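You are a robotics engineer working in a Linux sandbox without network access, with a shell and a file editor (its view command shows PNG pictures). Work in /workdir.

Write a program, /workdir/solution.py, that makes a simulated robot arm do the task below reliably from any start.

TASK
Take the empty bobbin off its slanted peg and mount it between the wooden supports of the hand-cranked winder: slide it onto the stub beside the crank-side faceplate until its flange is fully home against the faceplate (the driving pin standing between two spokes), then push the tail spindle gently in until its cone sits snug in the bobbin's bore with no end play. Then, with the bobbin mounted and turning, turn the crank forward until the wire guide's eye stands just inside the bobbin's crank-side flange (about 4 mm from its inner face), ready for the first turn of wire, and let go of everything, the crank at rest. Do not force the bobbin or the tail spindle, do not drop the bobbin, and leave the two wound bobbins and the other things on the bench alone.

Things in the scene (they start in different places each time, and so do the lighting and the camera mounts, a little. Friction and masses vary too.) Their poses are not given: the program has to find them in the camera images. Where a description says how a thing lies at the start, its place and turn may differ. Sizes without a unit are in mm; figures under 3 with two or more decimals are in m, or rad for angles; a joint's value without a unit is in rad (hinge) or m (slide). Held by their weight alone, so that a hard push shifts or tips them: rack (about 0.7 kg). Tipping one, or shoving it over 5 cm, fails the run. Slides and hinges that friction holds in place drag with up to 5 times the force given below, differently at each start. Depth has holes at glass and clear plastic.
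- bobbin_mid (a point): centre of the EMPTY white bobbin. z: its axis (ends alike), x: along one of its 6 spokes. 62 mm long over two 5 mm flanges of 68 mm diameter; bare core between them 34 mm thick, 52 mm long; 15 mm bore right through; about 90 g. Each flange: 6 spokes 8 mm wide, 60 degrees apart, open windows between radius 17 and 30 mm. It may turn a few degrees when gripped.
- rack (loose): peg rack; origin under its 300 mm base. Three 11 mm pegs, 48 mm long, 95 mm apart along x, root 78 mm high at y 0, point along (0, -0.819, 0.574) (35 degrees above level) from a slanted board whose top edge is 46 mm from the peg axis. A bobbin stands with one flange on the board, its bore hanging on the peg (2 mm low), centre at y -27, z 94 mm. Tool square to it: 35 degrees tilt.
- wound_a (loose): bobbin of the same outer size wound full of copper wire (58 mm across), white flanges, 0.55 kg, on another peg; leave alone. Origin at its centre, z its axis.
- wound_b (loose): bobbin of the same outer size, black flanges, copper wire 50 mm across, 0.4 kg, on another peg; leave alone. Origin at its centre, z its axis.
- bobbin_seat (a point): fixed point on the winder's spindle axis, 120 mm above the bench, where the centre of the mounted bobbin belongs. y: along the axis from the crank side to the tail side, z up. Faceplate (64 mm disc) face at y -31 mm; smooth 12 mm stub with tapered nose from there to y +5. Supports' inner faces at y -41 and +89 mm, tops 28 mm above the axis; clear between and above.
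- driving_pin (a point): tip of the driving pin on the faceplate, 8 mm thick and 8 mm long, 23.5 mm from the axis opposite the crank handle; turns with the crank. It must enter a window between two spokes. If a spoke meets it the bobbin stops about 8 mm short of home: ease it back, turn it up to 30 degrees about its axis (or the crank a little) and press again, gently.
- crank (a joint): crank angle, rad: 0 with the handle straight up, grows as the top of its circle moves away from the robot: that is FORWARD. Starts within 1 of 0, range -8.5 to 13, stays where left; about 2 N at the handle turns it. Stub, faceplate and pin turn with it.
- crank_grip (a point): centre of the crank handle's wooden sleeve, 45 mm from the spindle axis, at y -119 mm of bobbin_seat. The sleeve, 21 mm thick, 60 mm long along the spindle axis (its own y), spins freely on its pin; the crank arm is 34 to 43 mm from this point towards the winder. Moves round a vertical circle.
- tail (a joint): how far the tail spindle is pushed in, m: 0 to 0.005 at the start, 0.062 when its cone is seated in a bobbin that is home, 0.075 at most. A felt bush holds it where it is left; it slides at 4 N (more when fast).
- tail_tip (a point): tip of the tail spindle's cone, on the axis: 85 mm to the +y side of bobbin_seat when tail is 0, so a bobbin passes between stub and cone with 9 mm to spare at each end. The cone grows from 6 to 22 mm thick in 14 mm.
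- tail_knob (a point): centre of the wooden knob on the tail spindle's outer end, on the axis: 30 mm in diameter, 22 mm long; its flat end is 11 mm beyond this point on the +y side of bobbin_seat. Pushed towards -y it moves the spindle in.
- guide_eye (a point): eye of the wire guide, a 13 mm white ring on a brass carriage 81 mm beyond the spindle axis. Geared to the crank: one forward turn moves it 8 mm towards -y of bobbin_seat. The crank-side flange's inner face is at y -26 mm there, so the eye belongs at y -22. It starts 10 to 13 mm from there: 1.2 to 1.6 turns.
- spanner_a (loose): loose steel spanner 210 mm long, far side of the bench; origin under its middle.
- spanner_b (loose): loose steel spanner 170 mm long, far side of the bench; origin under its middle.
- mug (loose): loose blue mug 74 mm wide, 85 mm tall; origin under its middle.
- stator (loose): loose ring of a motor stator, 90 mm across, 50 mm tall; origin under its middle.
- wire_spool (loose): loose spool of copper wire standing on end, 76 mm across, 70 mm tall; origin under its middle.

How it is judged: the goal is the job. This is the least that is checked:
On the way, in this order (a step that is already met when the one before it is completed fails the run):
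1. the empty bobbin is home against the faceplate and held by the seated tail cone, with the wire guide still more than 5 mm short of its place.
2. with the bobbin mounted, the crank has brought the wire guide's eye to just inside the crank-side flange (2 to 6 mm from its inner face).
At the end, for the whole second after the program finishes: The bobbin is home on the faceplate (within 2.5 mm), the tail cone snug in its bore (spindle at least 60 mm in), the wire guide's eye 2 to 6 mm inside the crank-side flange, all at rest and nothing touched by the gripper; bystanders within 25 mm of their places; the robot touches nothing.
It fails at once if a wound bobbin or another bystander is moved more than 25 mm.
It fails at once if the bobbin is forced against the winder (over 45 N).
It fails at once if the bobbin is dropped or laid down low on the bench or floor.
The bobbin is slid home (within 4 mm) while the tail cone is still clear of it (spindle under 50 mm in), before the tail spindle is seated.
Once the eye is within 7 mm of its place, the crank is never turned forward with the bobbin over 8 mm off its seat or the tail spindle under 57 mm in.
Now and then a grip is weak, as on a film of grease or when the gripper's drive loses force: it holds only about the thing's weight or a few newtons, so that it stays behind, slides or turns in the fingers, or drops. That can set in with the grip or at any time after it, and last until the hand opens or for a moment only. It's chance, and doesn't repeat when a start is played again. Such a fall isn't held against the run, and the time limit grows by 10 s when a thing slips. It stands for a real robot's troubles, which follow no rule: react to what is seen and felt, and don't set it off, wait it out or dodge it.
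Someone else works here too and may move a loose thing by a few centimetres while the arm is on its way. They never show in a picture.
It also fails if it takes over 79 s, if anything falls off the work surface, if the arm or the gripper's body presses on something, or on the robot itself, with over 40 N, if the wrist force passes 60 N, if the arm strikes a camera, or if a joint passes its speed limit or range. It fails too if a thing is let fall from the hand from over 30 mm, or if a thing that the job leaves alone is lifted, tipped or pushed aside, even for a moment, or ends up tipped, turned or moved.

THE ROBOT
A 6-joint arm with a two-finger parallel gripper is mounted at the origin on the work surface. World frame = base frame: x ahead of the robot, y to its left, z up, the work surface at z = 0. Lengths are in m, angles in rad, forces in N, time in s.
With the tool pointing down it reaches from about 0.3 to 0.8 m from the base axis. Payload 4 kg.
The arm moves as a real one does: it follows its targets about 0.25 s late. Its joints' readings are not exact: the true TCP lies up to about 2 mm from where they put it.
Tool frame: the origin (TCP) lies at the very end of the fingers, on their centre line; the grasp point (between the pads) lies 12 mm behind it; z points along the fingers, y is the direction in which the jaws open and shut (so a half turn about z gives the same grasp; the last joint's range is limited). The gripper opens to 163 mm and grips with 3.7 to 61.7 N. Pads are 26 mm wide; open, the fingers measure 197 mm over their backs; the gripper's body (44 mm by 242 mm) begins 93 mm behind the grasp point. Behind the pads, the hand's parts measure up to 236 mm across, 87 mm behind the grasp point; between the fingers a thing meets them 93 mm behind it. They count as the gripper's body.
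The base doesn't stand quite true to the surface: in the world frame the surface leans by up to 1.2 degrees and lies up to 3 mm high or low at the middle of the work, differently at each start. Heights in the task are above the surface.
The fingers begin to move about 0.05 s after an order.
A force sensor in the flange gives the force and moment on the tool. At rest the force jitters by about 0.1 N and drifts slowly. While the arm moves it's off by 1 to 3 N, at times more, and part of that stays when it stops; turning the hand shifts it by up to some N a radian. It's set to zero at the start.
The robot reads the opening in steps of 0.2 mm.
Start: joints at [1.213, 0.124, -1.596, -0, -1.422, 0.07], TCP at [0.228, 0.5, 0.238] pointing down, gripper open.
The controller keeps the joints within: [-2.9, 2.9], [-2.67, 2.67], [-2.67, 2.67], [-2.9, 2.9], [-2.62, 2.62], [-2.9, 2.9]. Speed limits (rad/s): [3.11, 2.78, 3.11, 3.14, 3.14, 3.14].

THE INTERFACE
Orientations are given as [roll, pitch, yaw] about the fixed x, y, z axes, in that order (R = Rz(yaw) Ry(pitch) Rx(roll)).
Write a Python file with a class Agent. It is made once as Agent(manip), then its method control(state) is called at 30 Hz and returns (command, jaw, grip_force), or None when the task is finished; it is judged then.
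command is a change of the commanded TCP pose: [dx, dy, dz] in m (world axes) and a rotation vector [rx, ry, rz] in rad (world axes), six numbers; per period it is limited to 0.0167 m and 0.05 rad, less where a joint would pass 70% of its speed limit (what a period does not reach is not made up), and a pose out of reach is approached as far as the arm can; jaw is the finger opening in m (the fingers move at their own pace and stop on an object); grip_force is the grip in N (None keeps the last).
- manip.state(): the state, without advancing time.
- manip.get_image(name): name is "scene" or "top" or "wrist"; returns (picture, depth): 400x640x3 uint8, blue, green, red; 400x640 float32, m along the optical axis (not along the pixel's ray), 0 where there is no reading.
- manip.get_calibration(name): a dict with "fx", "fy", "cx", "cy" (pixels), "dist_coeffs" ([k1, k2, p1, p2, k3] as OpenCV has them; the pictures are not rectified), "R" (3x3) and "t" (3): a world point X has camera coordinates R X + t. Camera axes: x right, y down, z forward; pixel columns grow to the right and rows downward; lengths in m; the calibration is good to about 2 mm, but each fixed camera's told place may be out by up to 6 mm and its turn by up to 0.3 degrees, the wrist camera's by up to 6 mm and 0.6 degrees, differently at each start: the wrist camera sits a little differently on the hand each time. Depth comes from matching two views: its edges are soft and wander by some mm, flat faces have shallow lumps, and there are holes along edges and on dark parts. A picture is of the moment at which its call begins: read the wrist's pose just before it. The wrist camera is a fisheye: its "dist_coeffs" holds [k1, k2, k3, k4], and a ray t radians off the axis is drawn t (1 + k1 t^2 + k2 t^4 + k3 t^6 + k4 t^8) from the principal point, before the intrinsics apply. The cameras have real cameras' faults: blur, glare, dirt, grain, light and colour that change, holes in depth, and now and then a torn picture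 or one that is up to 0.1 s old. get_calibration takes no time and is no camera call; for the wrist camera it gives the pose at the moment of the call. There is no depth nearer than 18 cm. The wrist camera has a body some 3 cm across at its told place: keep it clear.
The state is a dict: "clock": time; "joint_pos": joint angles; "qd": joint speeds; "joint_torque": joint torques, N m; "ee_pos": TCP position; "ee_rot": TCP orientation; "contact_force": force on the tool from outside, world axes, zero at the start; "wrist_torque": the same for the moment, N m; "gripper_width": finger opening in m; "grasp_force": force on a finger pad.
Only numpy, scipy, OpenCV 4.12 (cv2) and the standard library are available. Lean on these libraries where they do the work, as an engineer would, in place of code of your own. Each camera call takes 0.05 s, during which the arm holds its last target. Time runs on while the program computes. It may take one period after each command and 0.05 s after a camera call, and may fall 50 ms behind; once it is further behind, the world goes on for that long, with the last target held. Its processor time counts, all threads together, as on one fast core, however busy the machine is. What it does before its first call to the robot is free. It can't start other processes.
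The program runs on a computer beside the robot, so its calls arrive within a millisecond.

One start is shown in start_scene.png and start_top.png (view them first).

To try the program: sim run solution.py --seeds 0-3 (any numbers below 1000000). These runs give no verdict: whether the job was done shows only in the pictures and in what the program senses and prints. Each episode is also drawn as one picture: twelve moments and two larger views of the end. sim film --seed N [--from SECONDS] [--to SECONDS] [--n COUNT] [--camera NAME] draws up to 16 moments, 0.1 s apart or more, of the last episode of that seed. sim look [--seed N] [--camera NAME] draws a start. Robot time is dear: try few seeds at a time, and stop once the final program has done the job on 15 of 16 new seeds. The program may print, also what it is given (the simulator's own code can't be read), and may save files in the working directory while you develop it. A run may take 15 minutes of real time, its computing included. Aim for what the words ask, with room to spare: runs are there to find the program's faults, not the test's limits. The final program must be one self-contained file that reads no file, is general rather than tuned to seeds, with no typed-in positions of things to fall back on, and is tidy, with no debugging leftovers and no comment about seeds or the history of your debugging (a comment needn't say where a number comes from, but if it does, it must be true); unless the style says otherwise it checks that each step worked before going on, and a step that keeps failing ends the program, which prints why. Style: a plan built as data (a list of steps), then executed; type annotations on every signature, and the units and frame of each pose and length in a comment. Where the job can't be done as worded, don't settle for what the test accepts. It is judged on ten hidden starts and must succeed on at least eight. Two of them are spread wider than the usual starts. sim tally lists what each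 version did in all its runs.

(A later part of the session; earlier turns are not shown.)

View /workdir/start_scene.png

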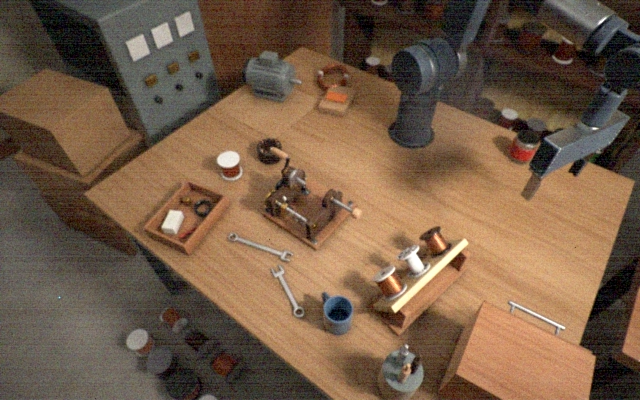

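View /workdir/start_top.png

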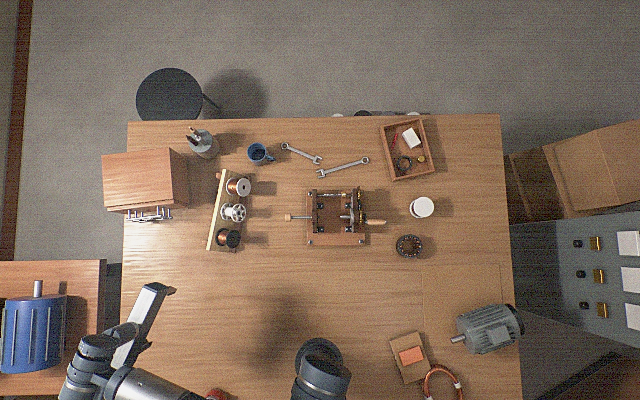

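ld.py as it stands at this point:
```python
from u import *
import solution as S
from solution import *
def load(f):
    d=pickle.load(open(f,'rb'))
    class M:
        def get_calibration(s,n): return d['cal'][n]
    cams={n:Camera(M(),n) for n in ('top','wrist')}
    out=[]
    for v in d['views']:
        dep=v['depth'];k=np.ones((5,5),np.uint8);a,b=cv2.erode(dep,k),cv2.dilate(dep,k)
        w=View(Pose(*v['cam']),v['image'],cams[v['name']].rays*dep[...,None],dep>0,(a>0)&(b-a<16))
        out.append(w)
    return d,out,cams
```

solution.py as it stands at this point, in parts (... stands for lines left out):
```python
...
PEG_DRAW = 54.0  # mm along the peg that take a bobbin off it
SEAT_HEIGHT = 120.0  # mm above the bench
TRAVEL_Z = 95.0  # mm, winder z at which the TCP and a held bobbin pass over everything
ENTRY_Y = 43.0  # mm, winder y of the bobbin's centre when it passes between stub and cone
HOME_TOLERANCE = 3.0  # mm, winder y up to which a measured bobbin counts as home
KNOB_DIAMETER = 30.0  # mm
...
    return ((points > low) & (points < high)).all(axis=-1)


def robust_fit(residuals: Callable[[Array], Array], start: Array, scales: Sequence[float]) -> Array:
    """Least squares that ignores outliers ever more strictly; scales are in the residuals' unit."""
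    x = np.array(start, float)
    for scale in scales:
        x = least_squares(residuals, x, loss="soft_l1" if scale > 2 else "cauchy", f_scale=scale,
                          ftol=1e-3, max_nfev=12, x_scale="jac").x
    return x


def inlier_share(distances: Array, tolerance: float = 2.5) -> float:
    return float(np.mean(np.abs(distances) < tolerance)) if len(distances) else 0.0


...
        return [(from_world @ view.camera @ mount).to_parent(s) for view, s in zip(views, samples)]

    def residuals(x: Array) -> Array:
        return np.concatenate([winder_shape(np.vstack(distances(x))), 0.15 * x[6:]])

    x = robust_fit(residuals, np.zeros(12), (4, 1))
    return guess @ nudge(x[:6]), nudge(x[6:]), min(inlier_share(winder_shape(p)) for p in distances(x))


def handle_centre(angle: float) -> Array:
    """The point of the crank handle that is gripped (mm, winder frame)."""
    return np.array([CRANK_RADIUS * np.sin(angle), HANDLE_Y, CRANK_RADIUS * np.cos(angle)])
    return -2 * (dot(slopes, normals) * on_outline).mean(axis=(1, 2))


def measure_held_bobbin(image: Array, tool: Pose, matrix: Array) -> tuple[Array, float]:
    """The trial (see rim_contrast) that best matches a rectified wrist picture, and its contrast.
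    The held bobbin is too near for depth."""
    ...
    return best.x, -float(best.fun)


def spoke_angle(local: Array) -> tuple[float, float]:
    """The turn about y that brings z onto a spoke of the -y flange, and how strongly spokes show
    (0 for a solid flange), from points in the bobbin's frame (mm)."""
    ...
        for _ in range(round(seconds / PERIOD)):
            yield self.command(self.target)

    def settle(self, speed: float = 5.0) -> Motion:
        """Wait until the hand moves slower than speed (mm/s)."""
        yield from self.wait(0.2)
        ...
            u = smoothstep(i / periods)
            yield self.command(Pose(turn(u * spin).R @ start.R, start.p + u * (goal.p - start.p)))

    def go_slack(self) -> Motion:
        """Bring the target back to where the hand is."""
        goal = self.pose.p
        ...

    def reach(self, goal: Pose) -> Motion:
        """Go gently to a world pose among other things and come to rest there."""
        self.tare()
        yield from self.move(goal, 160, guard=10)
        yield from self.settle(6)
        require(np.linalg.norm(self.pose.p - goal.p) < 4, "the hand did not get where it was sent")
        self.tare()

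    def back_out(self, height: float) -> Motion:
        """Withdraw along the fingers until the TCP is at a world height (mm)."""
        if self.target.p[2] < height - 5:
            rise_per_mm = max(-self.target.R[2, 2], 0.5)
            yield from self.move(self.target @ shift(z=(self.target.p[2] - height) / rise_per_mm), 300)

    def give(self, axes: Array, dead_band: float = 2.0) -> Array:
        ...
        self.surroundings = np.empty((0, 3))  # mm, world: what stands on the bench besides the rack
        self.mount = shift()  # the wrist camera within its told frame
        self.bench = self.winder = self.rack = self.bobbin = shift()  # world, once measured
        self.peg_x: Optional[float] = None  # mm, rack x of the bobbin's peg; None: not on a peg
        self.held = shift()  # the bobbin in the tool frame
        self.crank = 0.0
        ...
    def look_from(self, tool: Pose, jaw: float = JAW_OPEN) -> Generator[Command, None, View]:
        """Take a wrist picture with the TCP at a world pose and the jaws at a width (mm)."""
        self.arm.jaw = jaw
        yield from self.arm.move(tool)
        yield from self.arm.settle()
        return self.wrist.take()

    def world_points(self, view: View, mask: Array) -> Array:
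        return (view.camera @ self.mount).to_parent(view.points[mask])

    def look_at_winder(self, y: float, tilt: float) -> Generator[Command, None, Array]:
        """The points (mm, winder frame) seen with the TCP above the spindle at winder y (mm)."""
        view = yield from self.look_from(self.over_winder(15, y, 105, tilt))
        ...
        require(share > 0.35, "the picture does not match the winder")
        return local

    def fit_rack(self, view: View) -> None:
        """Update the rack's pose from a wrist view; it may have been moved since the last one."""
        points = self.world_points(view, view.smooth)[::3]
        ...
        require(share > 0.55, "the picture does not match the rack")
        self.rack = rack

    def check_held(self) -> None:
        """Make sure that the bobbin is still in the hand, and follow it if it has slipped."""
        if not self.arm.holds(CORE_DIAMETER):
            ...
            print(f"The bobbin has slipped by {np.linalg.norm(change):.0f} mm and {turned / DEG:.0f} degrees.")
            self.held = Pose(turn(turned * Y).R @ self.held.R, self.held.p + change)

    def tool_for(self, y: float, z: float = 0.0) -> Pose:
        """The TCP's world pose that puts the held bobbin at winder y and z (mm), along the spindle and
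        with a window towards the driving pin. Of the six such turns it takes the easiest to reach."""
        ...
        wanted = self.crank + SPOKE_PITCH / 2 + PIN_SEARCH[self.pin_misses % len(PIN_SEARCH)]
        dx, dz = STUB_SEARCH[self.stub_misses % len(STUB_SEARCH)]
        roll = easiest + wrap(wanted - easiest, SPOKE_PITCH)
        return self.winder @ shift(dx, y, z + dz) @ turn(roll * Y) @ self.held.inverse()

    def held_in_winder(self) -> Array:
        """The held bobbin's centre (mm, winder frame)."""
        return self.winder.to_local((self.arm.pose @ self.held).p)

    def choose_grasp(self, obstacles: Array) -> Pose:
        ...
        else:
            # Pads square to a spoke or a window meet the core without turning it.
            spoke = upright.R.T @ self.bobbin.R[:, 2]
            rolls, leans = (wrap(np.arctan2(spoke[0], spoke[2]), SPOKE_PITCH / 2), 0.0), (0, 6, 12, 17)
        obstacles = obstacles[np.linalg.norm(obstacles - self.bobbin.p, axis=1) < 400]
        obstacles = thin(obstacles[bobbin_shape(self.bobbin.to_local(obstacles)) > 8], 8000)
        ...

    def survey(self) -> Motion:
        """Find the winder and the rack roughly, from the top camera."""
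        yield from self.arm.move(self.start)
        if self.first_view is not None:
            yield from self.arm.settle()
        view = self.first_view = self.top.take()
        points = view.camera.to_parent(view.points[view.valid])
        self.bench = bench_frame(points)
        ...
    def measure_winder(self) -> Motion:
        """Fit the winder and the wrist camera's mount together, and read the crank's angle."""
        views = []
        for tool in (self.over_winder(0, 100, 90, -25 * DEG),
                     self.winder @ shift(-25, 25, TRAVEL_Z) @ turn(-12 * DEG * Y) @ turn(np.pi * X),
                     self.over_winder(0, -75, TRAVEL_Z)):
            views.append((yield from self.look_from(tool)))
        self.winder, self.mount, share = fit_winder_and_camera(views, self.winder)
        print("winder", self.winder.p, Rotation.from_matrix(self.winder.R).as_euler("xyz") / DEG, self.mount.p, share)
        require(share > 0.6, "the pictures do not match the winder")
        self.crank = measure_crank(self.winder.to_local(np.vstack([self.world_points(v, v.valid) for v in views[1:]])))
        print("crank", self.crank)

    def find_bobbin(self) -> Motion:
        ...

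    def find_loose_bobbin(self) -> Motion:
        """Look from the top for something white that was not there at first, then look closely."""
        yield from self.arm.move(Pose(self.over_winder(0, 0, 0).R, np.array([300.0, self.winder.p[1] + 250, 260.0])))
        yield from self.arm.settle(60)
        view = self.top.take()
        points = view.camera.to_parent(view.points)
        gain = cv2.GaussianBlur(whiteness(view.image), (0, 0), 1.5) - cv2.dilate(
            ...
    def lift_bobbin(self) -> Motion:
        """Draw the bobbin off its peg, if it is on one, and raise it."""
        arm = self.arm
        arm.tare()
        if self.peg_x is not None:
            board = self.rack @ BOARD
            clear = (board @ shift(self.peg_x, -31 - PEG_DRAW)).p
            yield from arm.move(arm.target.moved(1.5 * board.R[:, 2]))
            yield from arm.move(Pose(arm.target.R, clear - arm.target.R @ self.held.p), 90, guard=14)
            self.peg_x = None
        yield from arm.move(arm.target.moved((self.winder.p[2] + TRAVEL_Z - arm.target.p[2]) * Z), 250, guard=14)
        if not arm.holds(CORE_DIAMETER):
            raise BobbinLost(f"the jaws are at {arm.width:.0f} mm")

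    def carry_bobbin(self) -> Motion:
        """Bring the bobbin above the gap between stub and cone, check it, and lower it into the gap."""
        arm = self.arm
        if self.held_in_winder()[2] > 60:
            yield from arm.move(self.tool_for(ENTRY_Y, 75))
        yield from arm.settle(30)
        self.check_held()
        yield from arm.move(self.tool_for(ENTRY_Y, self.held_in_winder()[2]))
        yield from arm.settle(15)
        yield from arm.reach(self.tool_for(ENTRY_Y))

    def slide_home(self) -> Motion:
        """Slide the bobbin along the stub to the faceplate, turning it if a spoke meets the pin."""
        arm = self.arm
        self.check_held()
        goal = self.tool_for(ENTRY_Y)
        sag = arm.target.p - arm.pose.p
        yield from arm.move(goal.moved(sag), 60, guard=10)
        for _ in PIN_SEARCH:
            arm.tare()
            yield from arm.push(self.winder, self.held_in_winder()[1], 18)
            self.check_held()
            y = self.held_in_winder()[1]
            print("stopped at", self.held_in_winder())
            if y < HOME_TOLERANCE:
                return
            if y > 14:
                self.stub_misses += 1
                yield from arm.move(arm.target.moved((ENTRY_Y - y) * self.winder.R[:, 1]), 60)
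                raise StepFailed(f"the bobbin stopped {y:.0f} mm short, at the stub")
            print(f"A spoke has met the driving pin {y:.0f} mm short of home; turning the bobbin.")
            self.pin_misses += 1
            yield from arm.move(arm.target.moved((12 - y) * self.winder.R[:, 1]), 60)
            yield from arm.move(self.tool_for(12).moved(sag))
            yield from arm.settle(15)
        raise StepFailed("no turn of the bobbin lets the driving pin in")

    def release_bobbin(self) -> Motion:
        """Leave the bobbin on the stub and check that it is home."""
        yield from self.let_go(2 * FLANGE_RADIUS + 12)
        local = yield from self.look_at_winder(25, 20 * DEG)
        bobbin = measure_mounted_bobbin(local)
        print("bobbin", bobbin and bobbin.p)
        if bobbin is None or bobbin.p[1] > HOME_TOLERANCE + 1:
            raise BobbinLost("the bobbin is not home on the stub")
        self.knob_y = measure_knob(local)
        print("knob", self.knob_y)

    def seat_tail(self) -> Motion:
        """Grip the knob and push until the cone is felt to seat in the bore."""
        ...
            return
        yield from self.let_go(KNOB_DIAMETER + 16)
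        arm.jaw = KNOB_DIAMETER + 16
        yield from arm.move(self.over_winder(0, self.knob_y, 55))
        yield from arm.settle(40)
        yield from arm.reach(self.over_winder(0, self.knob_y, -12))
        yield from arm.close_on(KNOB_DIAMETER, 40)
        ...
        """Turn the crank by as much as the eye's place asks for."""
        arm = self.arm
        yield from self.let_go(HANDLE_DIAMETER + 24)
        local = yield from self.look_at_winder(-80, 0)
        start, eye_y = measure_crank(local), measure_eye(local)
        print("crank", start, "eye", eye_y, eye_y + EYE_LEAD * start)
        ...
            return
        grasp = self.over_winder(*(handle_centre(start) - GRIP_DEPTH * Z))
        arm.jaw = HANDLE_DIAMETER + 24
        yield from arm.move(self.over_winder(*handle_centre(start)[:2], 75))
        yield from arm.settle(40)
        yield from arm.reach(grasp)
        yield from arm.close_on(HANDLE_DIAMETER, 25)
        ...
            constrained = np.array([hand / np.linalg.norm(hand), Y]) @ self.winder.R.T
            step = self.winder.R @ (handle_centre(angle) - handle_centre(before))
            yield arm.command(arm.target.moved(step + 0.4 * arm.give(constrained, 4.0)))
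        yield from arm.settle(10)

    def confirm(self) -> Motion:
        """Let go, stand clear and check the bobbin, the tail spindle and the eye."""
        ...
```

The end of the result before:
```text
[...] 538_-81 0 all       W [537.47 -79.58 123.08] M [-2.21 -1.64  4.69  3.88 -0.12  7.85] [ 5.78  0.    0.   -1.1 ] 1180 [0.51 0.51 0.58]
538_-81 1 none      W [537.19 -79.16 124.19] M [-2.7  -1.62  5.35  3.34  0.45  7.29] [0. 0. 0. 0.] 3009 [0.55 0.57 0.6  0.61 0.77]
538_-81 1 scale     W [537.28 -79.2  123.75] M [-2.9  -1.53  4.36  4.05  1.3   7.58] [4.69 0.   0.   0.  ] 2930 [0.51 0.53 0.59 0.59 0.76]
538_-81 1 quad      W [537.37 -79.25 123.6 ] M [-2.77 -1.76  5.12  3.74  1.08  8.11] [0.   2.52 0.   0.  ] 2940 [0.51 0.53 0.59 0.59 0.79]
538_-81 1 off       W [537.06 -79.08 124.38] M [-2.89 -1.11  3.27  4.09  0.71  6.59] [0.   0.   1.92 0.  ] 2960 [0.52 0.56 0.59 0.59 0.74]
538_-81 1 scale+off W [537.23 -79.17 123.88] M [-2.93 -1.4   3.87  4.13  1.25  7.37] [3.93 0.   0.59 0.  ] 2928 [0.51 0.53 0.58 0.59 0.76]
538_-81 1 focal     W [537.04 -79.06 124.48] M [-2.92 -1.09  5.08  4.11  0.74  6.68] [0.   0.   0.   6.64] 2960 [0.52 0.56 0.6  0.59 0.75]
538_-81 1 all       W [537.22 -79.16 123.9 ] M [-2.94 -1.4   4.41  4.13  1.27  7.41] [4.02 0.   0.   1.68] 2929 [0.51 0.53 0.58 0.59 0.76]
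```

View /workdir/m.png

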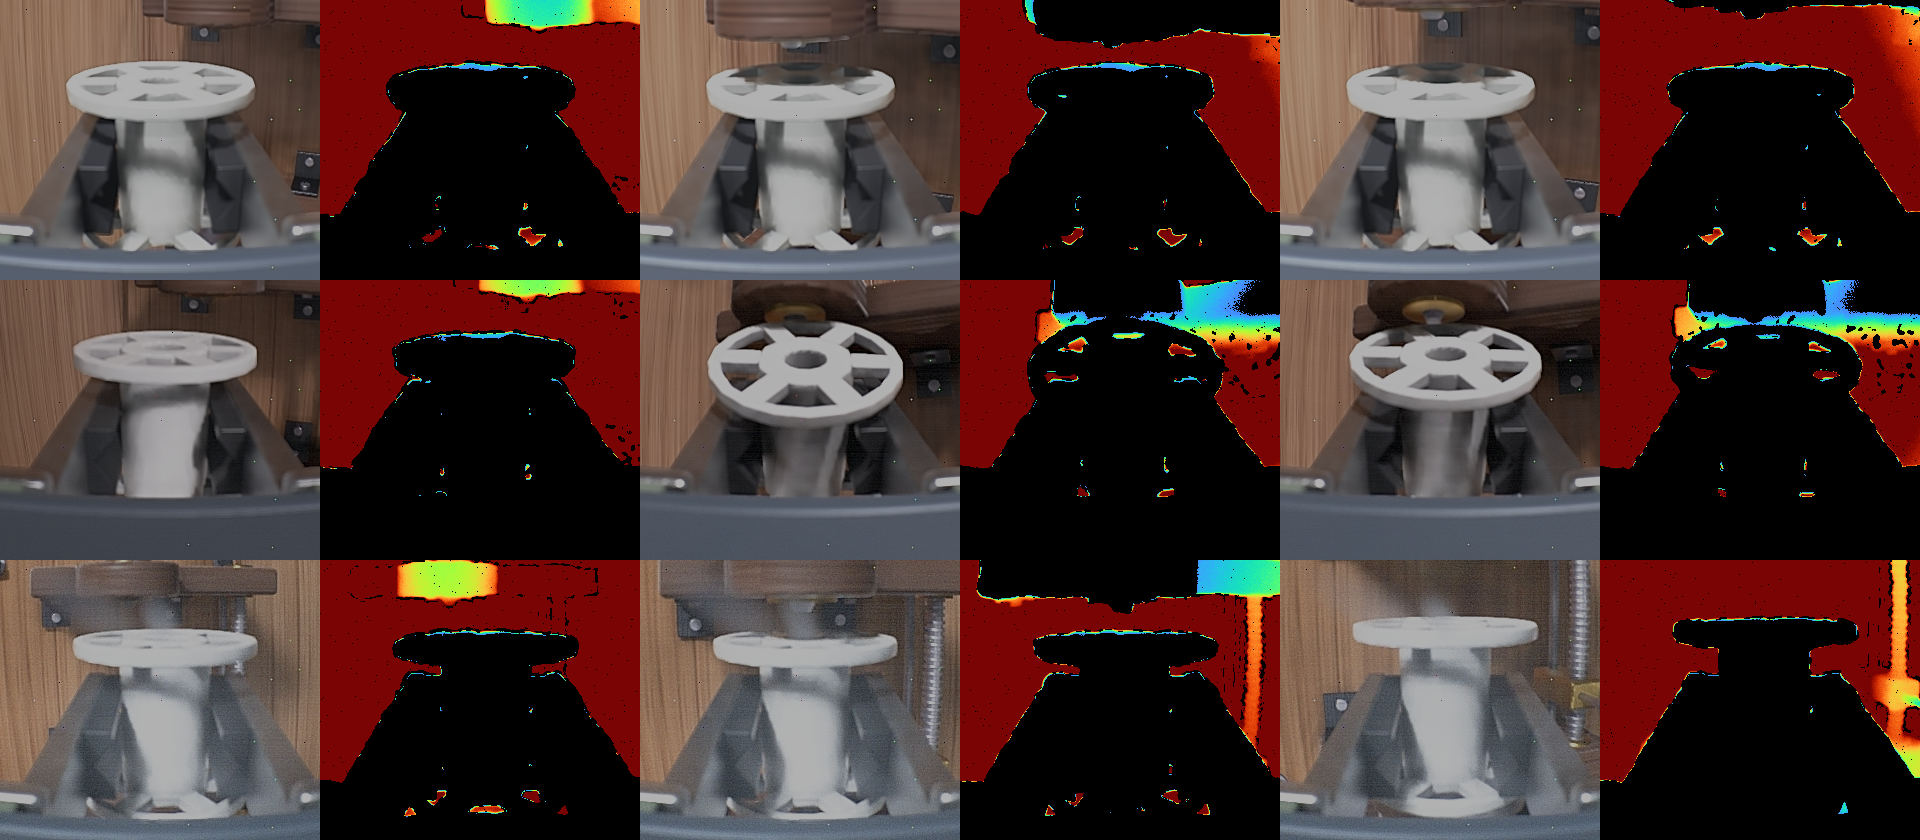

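```bash
cd /workdir; cat > ed.py <<'E'
s=open('solution.py').read()
def rep(a,b):
    global s
    assert s.count(a)==1,(s.count(a),a)
    s=s.replace(a,b)
def between(a,b,new):
    global s
    i=s.index(a);j=s.index(b,i) if b else len(s)
    s=s[:i]+new+s[j:]
def save(): open('solution.py','w').write(s)
E
cat > edit.py <<'E'
from ed import *
between("def robust_fit","def inlier_share",'''def robust_fit(residuals: Callable[[Array], Array], start: Array, scales: Sequence[float]) -> Array:
    """Reweighted least squares that ignores outliers ever more strictly; scales are in the residuals' unit."""
    x = np.array(start, float)
    for scale in np.repeat(scales, 3):
        weights = 1 / np.hypot(1, residuals(x) / scale)
        x = least_squares(lambda k: weights * residuals(k), x, ftol=1e-4, max_nfev=3, x_scale="jac",
                          diff_step=None).x
    return x


'''.replace(''', x_scale="jac",
                          diff_step=None)''',', x_scale="jac")').replace("    return x\n","    return x\n").replace("x = least_squares(lambda k: weights * residuals(k), x, ftol=1e-4, max_nfev=3, x_scale=\"jac\").x","x = x + least_squares(lambda step: weights * residuals(x + step), np.zeros(len(x)),\n                              method=\"lm\", ftol=1e-2, max_nfev=3 * (len(x) + 1)).x"))
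rep("0.15 * x[6:]","0.1 * x[6:]")
rep("def handle_centre",'''def winder_offset(local: Array) -> tuple[Array, float]:
    """By how much (mm) the winder lies off the frame in which points (mm) are given, and the share
    of them that fit it. Whatever is between the supports is left out."""
    points = local[~within(local, (-45, -36, -45), (45, 84, 45))]
    points = points[sample_winder(points, 2000)]
    require(len(points) > 500, "the winder is not in sight")
    offset = robust_fit(lambda x: np.append(winder_shape(points - x), 0.7 * x), np.zeros(3), (2, 1))
    return offset, inlier_share(winder_shape(points - offset))


def handle_centre''')
between("def measure_held_bobbin","def spoke_angle",'''def outline_gradient(picture: Array, sigma: float) -> Array:
    """A picture's gradient after a blur of sigma pixels, saturating at strong edges."""
    soft = cv2.GaussianBlur(picture, (0, 0), sigma)
    slopes = np.dstack([cv2.Sobel(soft, -1, 1, 0), cv2.Sobel(soft, -1, 0, 1)]) * np.float32(sigma / 8)
    return slopes / (np.linalg.norm(slopes, axis=2, keepdims=True) + np.float32(0.1))


def measure_held_bobbin(view: View, camera: Camera, tool: Pose, expected: Array, axial_only: bool) -> tuple[Array, float]:
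    """The trial (see rim_contrast) that best matches a wrist view, and its contrast. The held bobbin
    is too near for depth, so the cues are its colour and the outline of the gap in the depth."""
    white = whiteness(camera.rectified(view.image))
    near = camera.rectified(cv2.erode(cv2.medianBlur((view.points[..., 2] < 205).astype(np.float32), 5), None))
    coarse = (outline_gradient(white, 3.5) + outline_gradient(near, 3.5)) / 2
    sharp = 0.7 * outline_gradient(white, 1.3) + 0.3 * outline_gradient(near, 2)

    def merit(trials: Array, gradient: Array) -> Array:
        # Seen from its other side a flange has the same outline: the turn nearer the expected one wins.
        return (rim_contrast(trials, tool, camera.matrix, gradient)
                - np.abs(trials - expected) @ (0.001, 0.001, 0.002) - 0.05 * np.maximum(-14 - trials[:, 2], 0))

    free = np.array([1, 0, 0] if axial_only else [1, 1, 1])
    trials = np.array(list(product(np.arange(-14, 14.1, 1.75), range(-28, 5, 4), range(-12, 25, 4))))
    trials = np.unique(expected + (trials - expected) * free, axis=0)
    fits = [minimize(lambda t: -merit((start + (t - start) * free)[None], sharp)[0], start, method="Nelder-Mead",
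                     options={"initial_simplex": start + np.eye(4, 3) * (1, 2, 2), "xatol": 0.2, "fatol": 1e-3})
            for start in [expected, *trials[np.argsort(-merit(trials, coarse))[:3]]]]
    best = min(fits, key=lambda fit: fit.fun)
    return expected + (best.x - expected) * free, -float(best.fun)


''')
between("    def settle(","    def go_slack",'''    def guard(self, reference: Array, limit: float) -> Motion:
        """Stop and fail if the force has changed from reference by more than limit."""
        if np.linalg.norm(self.force - reference) > limit:
            yield from self.go_slack()
            raise StepFailed(f"the hand met something with over {limit:.0f} N")

    def move(self, goal: Pose, speed: float = 420.0, limit: float = 20.0, rest: Optional[float] = None) -> Motion:
        """Go straight to a world pose at up to speed (mm/s), guarded by a force limit. With rest
        (mm/s), then wait until the hand moves slower than that."""
        start, spin, force = self.target, rotvec_between(self.target, goal), self.force
        distance = np.linalg.norm(goal.p - start.p)
        seconds = max(0.2, 1.5 * distance / speed, np.sqrt(6 * distance / 1500), 1.5 * np.linalg.norm(spin) / 1.35)
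        periods = int(np.ceil(seconds / PERIOD))
        for i in range(1, periods + 1 + (0 if rest is None else 45)):
            old = self.poses[0]
            travel = np.linalg.norm(self.pose.p - old.p) + 200 * np.linalg.norm(rotvec_between(old, self.pose))
            if i > periods + 6 and travel < rest * 3 * PERIOD:
                return
            yield from self.guard(force, limit)
            u = smoothstep(min(i / periods, 1.0))
            yield self.command(Pose(turn(u * spin).R @ start.R, start.p + u * (goal.p - start.p)))

''')
between("        self.tare()\n        yield from self.move(goal, 160","        require(np.linalg.norm(self.pose.p - goal.p)","        yield from self.move(goal, 160, limit=10, rest=6)\n")
rep("self.target.p[2] - height) / rise_per_mm), 300)","self.target.p[2] - height) / rise_per_mm), 300, limit=30)")
rep('''        yield from self.arm.move(tool)
        yield from self.arm.settle()
''','''        yield from self.arm.move(tool, rest=5)
''')
between("    def look_at_winder","    def fit_rack",'''    def seen_winder(self, view: View) -> Pose:
        """The winder's world pose as one wrist view has it. What is left of the camera's and the
        arm's errors then cancels for as long as the hand is turned as it was for that view."""
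        offset, share = winder_offset(self.winder.to_local(self.world_points(view, view.smooth)[::3]))
        print("offset", offset, share)
        require(share > 0.7 and np.linalg.norm(offset) < 8, "the picture does not match the winder")
        return self.winder @ shift(*offset)

    def look_at_winder(self, y: float, tilt: float) -> Generator[Command, None, Array]:
        """The points (mm, winder frame) seen with the TCP above the spindle at winder y (mm)."""
        view = yield from self.look_from(self.over_winder(15, y, 105, tilt))
        return self.seen_winder(view).to_local(self.world_points(view, view.valid))

''')
between("    def check_held","    def tool_for",'''    def check_held(self, axial_only: bool) -> View:
        """Make sure that the bobbin is still in the hand, and follow it if it has slipped."""
        if not self.arm.holds(CORE_DIAMETER):
            raise BobbinLost(f"the jaws are at {self.arm.width:.0f} mm")
        view = self.wrist.take()
        tool = (view.camera @ self.mount).inverse() @ self.arm.pose
        axis = self.held.R[:, 1]
        expected = np.array([self.held.p[0], self.held.p[2], np.arctan2(-axis[2], axis[0]) / DEG])
        measured, contrast = measure_held_bobbin(view, self.wrist, tool, expected, axial_only)
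        x, z, tilt = slip = measured - expected
        print("held", measured, contrast, slip)
        if contrast > 0.15 and (np.abs(slip) > (2.0, 3.5, 3.5)).any():
            print(f"The bobbin has slipped by {np.hypot(x, z):.0f} mm and {abs(tilt):.0f} degrees.")
            self.held = Pose(turn(tilt * DEG * Y).R @ self.held.R, self.held.p + (x, 0, z))
        return view

''')
rep("return self.winder @ shift(dx, y, z + dz)","return self.spindle @ shift(dx, y, z + dz)")
rep("return self.winder.to_local((self.arm.pose @ self.held).p)","return self.spindle.to_local((self.arm.pose @ self.held).p)")
rep("        self.peg_x: Optional","        self.spindle = shift()  # world: the winder as seen with the hand turned for mounting\n        self.peg_x: Optional")
rep("(0, 6, 12, 17)","(0, 6, 12)")
rep('''        yield from self.arm.move(self.start)
        if self.first_view is not None:
            yield from self.arm.settle()
''','''        if self.first_view is not None:
            yield from self.arm.move(self.start, rest=30)
''')
rep("self.over_winder(0, 100, 90, -25 * DEG)","self.over_winder(0, 80, 85, -30 * DEG)")
rep("self.over_winder(0, -75, TRAVEL_Z)):","self.over_winder(0, -40, TRAVEL_Z, 28 * DEG)):")
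rep('''        self.crank = measure_crank(self.winder.to_local(np.vstack([self.world_points(v, v.valid) for v in views[1:]])))
''','''        self.spindle = self.winder
        self.crank = measure_crank(self.winder.to_local(self.world_points(views[1], views[1].valid)))
''')
rep('''        yield from self.arm.move(Pose(self.over_winder(0, 0, 0).R, np.array([300.0, self.winder.p[1] + 250, 260.0])))
        yield from self.arm.settle(60)
''','''        aside = Pose(self.over_winder(0, 0, 0).R, np.array([300.0, self.winder.p[1] + 250, 260.0]))
        yield from self.arm.move(aside, rest=60)
''')
rep("        arm.tare()\n        if self.peg_x is not None:","        if self.peg_x is not None:")
rep("90, guard=14)","90, limit=14)");rep("250, guard=14)","250, limit=14)")
between("    def carry_bobbin","    def release_bobbin",'''    def carry_bobbin(self) -> Motion:
        """Bring the bobbin above the gap between stub and cone, check both, and lower it into the gap."""
        arm = self.arm
        x, y, z = self.held_in_winder()
        if z < 60:
            yield from arm.move(arm.target.moved((ENTRY_Y - y) * self.winder.R[:, 1]), 60, limit=30)
            yield from arm.move(arm.target.moved((HOVER_Z - z) * self.winder.R[:, 2]), 200)
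        yield from arm.move(self.tool_for(ENTRY_Y, HOVER_Z), rest=6)
        before = self.held
        view = self.check_held(axial_only=False)
        if self.held is not before:
            yield from arm.move(self.tool_for(ENTRY_Y, HOVER_Z), rest=6)
            view = self.check_held(axial_only=False)
        self.spindle = self.seen_winder(view)
        yield from arm.reach(self.tool_for(ENTRY_Y))

    def slide_home(self) -> Motion:
        """Slide the bobbin along the stub to the faceplate, turning it if a spoke meets the pin."""
        arm = self.arm
        along = self.winder.R[:, 1]
        yield from arm.move(arm.target.moved(arm.target.p - arm.pose.p))  # make up for the arm's sag
        arm.tare()
        previous = ENTRY_Y
        for _ in range(len(PIN_SEARCH) + 2):
            yield from arm.push(self.winder, self.held_in_winder()[1], 18)
            sideways = arm.force - (arm.force @ along) * along
            self.check_held(axial_only=True)
            y = self.held_in_winder()[1]
            print("stopped at", self.held_in_winder(), sideways)
            if y < HOME_TOLERANCE:
                return
            if y < 14:
                print(f"A spoke has met the driving pin {y:.0f} mm short of home; turning the bobbin.")
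                yield from arm.move(arm.target.moved((12 - y) * along), 60, limit=30)
                before = self.tool_for(0)
                self.pin_misses += 1
                yield from arm.move(self.tool_for(0) @ before.inverse() @ arm.target, rest=15)
                arm.tare()
            elif y < previous - 1 and np.linalg.norm(sideways) > 2:
                # The stub's tapered nose pushes the way the bore has to go.
                yield from arm.move(arm.target.moved(limited(sideways, 1.3) + 2 * along), limit=30, rest=15)
            else:
                self.stub_misses += 1
                raise StepFailed(f"the bobbin stopped {y:.0f} mm short, at the stub")
            previous = y
        raise StepFailed("no turn of the bobbin lets the driving pin in")

''')
rep("ENTRY_Y = 43.0","HOVER_Z = 80.0  # mm, winder z at which the held bobbin waits above the gap\nENTRY_Y = 43.0")
rep('''self.knob_y, 55))
        yield from arm.settle(40)''','''self.knob_y, 55), rest=40)''')
rep('''[:2], 75))
        yield from arm.settle(40)''','''[:2], 75), rest=40)''')
rep("        yield from arm.settle(10)\n","        yield from arm.wait(0.45)\n")
rep("self.look_at_winder(-80, 0)","self.look_at_winder(-55, 8 * DEG)")
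save()
E
python3 edit.py; grep -n "settle\|guard=" solution.py; cat > t7.py <<'E'
from ld import *
import sys,time
np.set_printoptions(precision=2)
for f in sys.argv[1:]:
  d,V,cams=load(f);t=time.time()
  W,M,sh=fit_winder_and_camera(V[1:4],Pose(*d['views'][1]['winder']));print(f,W.p,M.p,sh,time.time()-t)
  for i,v in enumerate(V):
    if d['views'][i]['name']!='wrist':continue
    try: off,share=winder_offset(W.to_local((v.camera@M).to_parent(v.points[v.smooth]))[::3])
    except StepFailed: continue
    L=W.to_local((v.camera@M).to_parent(v.points[v.valid]))-off
    r=[]
    if abs(d['views'][i]['width']-34)<2:
        t=time.time();r=measure_held_bobbin(v,cams['wrist'],(v.camera@M).inverse()@Pose(*d['views'][i]['tool']),np.array([0,-15,0.]),False),round(time.time()-t,2)
    else:
      for f in (measure_crank,measure_eye,measure_knob,lambda l:(lambda b:b.p[1] if b else -99)(measure_mounted_bobbin(l))):
        try:r.append(round(float(f(L)),2))
        except StepFailed: r.append(None)
    print(i,W.to_local(v.camera.p).round(),off,round(share,2),r)
E
OMP_NUM_THREADS=1 python3 t7.py data/r_*
```

```text
data/r_445_-59.pkl [444.78 -59.11 113.39] [-0.15  2.42  5.55] 0.867 0.3729863166809082
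1 [ -0. 234. 222.] [0.01 0.02 0.05] 0.97 [None, -12.2, 194.59, -99.0]
2 [  2.  26. 281.] [-0.15 -0.01  0.05] 0.97 [0.4, -10.61, 195.17, -99.0]
3 [ -1.  -8. 272.] [ 0.12  0.64 -0.2 ] 0.92 [0.4, -10.15, None, -99.0]
4 [-59. 154. 293.] [1.13 3.78 0.3 ] 0.99 [None, None, 195.09, -99.0]
5 [210. 403. 145.] [ 0.51 -1.05 -0.23] 0.96 [None, None, 203.34, -99.0]
6 [ 63. 110. 224.] [-3.19  1.48 -0.87] 0.94 ((array([  0.28, -12.41,   0.68]), 0.29027039277219363), 0.3)
7 [ 68.  26. 160.] [-2.72  5.   -0.14] 0.95 ((array([ -0.07, -14.62,  12.65]), 0.1555264535535157), 0.28)
8 [ 66.  28. 156.] [-2.83  5.02 -0.22] 0.95 ((array([ -0.08, -13.88,   9.66]), 0.17417633442866354), 0.36)
9 [ 58. 141. 136.] [-2.8   0.93 -0.81] 0.94 ((array([ -5.84, -19.6 ,   0.67]), 0.12630792319895132), 0.32)
10 [ 59. 132. 138.] [-2.67  1.42 -0.78] 0.88 ((array([ -0.35, -12.73,  11.76]), 0.19893191953784328), 0.36)
11 [ 59. 138. 139.] [-2.47  0.86 -0.76] 0.91 ((array([ -0.63, -11.24,  11.94]), 0.1820934829912794), 0.29)
12 [ 58. 141. 142.] [-2.52  1.02 -0.73] 0.96 ((array([ 0.25, -2.5 ,  0.77]), 0.16010033554797334), 0.33)
13 [ 54. 122. 129.] [ 0.84  0.88 -0.81] 0.96 ((array([  1.27, -22.39,   7.99]), 0.20457288054426725), 0.37)
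16 [ 55. 124. 126.] [ 1.93  1.76 -0.87] 0.96 ((array([ -0.41, -11.32,  11.42]), 0.20039140268159844), 0.38)
18 [ 57. 128. 128.] [ 0.37  1.25 -0.9 ] 0.99 ((array([  1.51, -25.72,   7.5 ]), 0.16573506607132976), 0.35)
19 [ 61. 136. 135.] [-3.32  0.64 -0.76] 0.87 ((array([ -0.42, -12.49,  12.  ]), 0.1997087404318709), 0.31)
data/r_516_-152.pkl [ 515.73 -152.25  110.5 ] [ 0.86 -1.72  8.76] 0.849 0.4715006351470947
1 [ 10. 230. 227.] [-0.56  0.06  0.1 ] 0.97 [None, -12.97, 196.01, -99.0]
2 [ 10.  22. 288.] [ 0.22  0.4  -0.01] 0.96 [0.44, -10.77, 196.47, -99.0]
3 [  6. -12. 278.] [-0.06  0.8  -0.1 ] 0.94 [0.45, -9.55, None, -99.0]
5 [-201.  717.  145.] [-0.3  -1.11 -0.56] 0.95 [None, None, None, -99.0]
6 [ 67. 112. 220.] [-3.26  1.88 -0.81] 0.94 ((array([  0.14, -11.9 ,   0.63]), 0.2864666194904644), 0.27)
7 [ 69. 108. 145.] [ 0.37  1.78 -0.73] 0.95 ((array([ -0.18, -11.86,   0.1 ]), 0.23881639865653312), 0.28)
8 [ 68.  97. 142.] [-0.23  2.08 -0.66] 0.91 ((array([ -0.16, -11.69,   0.06]), 0.25352327716487044), 0.26)
9 [ 68. 109. 143.] [-0.09  1.45 -0.71] 0.97 ((array([  0.18, -15.03,  -0.9 ]), 0.23885353823349864), 0.27)
10 [ 69. 110. 147.] [-0.29  1.51 -0.77] 0.98 ((array([ -0.31, -11.92,  -0.18]), 0.23474653692514091), 0.27)
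11 [ 69. 102. 149.] [-0.97  1.87 -0.6 ] 0.92 ((array([ -0.1 , -11.76,   0.66]), 0.2486271395828796), 0.25)
12 [ 70. 105. 149.] [-0.22  2.36 -0.61] 0.94 ((array([ -0.13, -11.88,   0.13]), 0.25143535446778914), 0.23)
13 [ 69. 109. 142.] [-0.22  1.83 -0.75] 0.97 ((array([  0.13, -14.94,  -0.96]), 0.23570376509958776), 0.23)
14 [ 68. 102. 139.] [-0.29  1.87 -0.75] 0.94 ((array([  0.05, -11.98,  -0.01]), 0.24898860890151966), 0.2)
15 [ 68. 105. 139.] [ 0.3  2.3 -0.7] 0.95 ((array([  0.29, -15.07,  -0.74]), 0.24085440152693274), 0.26)
16 [ 72. 109. 144.] [ 1.33  2.13 -0.81] 0.96 ((array([ -0.42, -11.38,  -0.03]), 0.23678638792923756), 0.18)
17 [ 71.  34. 142.] [-0.46  4.61 -0.18] 0.94 ((array([  1.21, -19.04,  -2.48]), 0.13454583246718274), 0.19)
18 [ 71.  33. 142.] [-0.31  4.66 -0.22] 0.92 ((array([  0.82, -17.28,  -2.29]), 0.13907767716352654), 0.22)
19 [ 68.  29. 147.] [-2.68  4.75 -0.1 ] 0.92 ((array([ -0.34, -10.65,  -0.09]), 0.1988393497137601), 0.19)
20 [ 65.  16. 148.] [-2.3   4.86 -0.25] 0.97 ((array([ -0.13, -10.57,  -2.16]), 0.2532786665312745), 0.2)
data/r_538_-81.pkl [537.95 -80.53 120.69] [-1.25 -2.32  8.79] 0.911 0.3153395652770996
1 [  8. 234. 227.] [-0.22  0.03  0.07] 0.96 [0.82, -13.09, 195.77, -99.0]
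2 [  5.  26. 287.] [0.18 0.03 0.05] 0.95 [0.8, -11.2, 194.63, -99.0]
3 [  1.  -8. 278.] [ 0.06  0.59 -0.1 ] 0.94 [0.8, -10.87, None, -99.0]
6 [-40.  94. 236.] [ 0.83  0.07 -0.18] 0.97 ((array([  0.57, -13.41,  -5.82]), 0.2837924717945225), 0.22)
7 [-40.  92. 162.] [ 0.77 -0.6  -0.48] 0.91 ((array([  0.26, -13.01,  -6.14]), 0.25722367838562055), 0.28)
8 [-41.  44. 159.] [ 0.51  1.13 -0.2 ] 0.82 ((array([  6.32, -13.21,  -5.86]), 0.3115102044183516), 0.24)
9 [ 15.  27. 292.] [-0.32  2.16 -0.02] 0.94 [None, -10.82, 195.04, 1.47]
10 [ 15.  49. 291.] [-0.4   2.17 -0.14] 0.87 [None, -11.62, 135.35, 0.03]
11 [ 15. -14. 280.] [ 0.39  0.91 -0.04] 0.95 [0.79, -11.78, None, 0.76]
12 [ 15. -16. 291.] [-0.23  1.47 -0.04] 0.92 [-3.14, -22.38, 135.59, 1.58]
13 [ 15. -14. 280.] [ 0.27  0.66 -0.07] 0.95 [-3.13, -22.06, None, 0.85]
14 [ 15. -17. 291.] [-0.24  1.47 -0.06] 0.92 [-2.71, -22.21, 135.04, 1.46]
15 [ 15. -14. 280.] [ 0.28  0.68 -0.03] 0.95 [-2.72, -22.91, None, 1.15]
16 [ 15. -16. 291.] [-0.1   1.47 -0.09] 0.92 [-2.71, -22.75, 135.57, 1.3]
data/r_624_-103.pkl [ 623.73 -103.06  119.18] [ 4.06 -2.65  2.66] 0.952 0.4771919250488281
1 [ -2. 239. 224.] [-0.42 -0.04  0.14] 0.96 [None, -12.1, 197.49, -99.0]
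2 [ 21.  31. 288.] [ 0.01 -0.18 -0.02] 0.96 [-0.08, -10.16, 195.91, -99.0]
3 [ 13.  26. 277.] [ 0.   -0.04 -0.07] 0.96 [-0.09, -10.68, None, -99.0]
4 [-15. 159. 294.] [-1.8   1.11 -0.43] 0.99 [None, None, 197.67, -99.0]
5 [  5. 501. 144.] [-2.65  0.69 -0.29] 0.98 [None, None, 191.87, -99.0]
6 [ -1. 446.  67.] [ 0.    0.19 -0.2 ] 1.0 [None, None, None, -99.0]
7 [-13. 110. 254.] [ 0.01 -0.29 -0.24] 0.95 ((array([  0.6 , -13.13,  -0.02]), 0.3167118423347056), 0.2)
8 [-12. 109. 159.] [-0.08  0.46 -0.41] 0.71 ((array([  0.48, -13.02,  -0.15]), 0.3369478737241588), 0.22)
9 [-12.  64. 159.] [ 0.03  0.04 -0.31] 0.75 ((array([  0.34, -12.32,  -0.33]), 0.3189239418489042), 0.23)
10 [  0. 125. 274.] [-0.86  1.13 -0.44] 0.93 [None, -9.86, 196.36, -0.82]
11 [ 10.  59. 280.] [-0.68  0.81 -0.21] 0.89 [None, -10.86, 139.83, -0.19]
12 [  0. -49. 290.] [ 0.38 -0.19  0.05] 0.95 [-0.08, -11.0, None, 1.39]
13 [ 10.  -1. 301.] [-0.27  0.26 -0.09] 0.92 [-3.0, -22.05, 139.73, 1.65]
```

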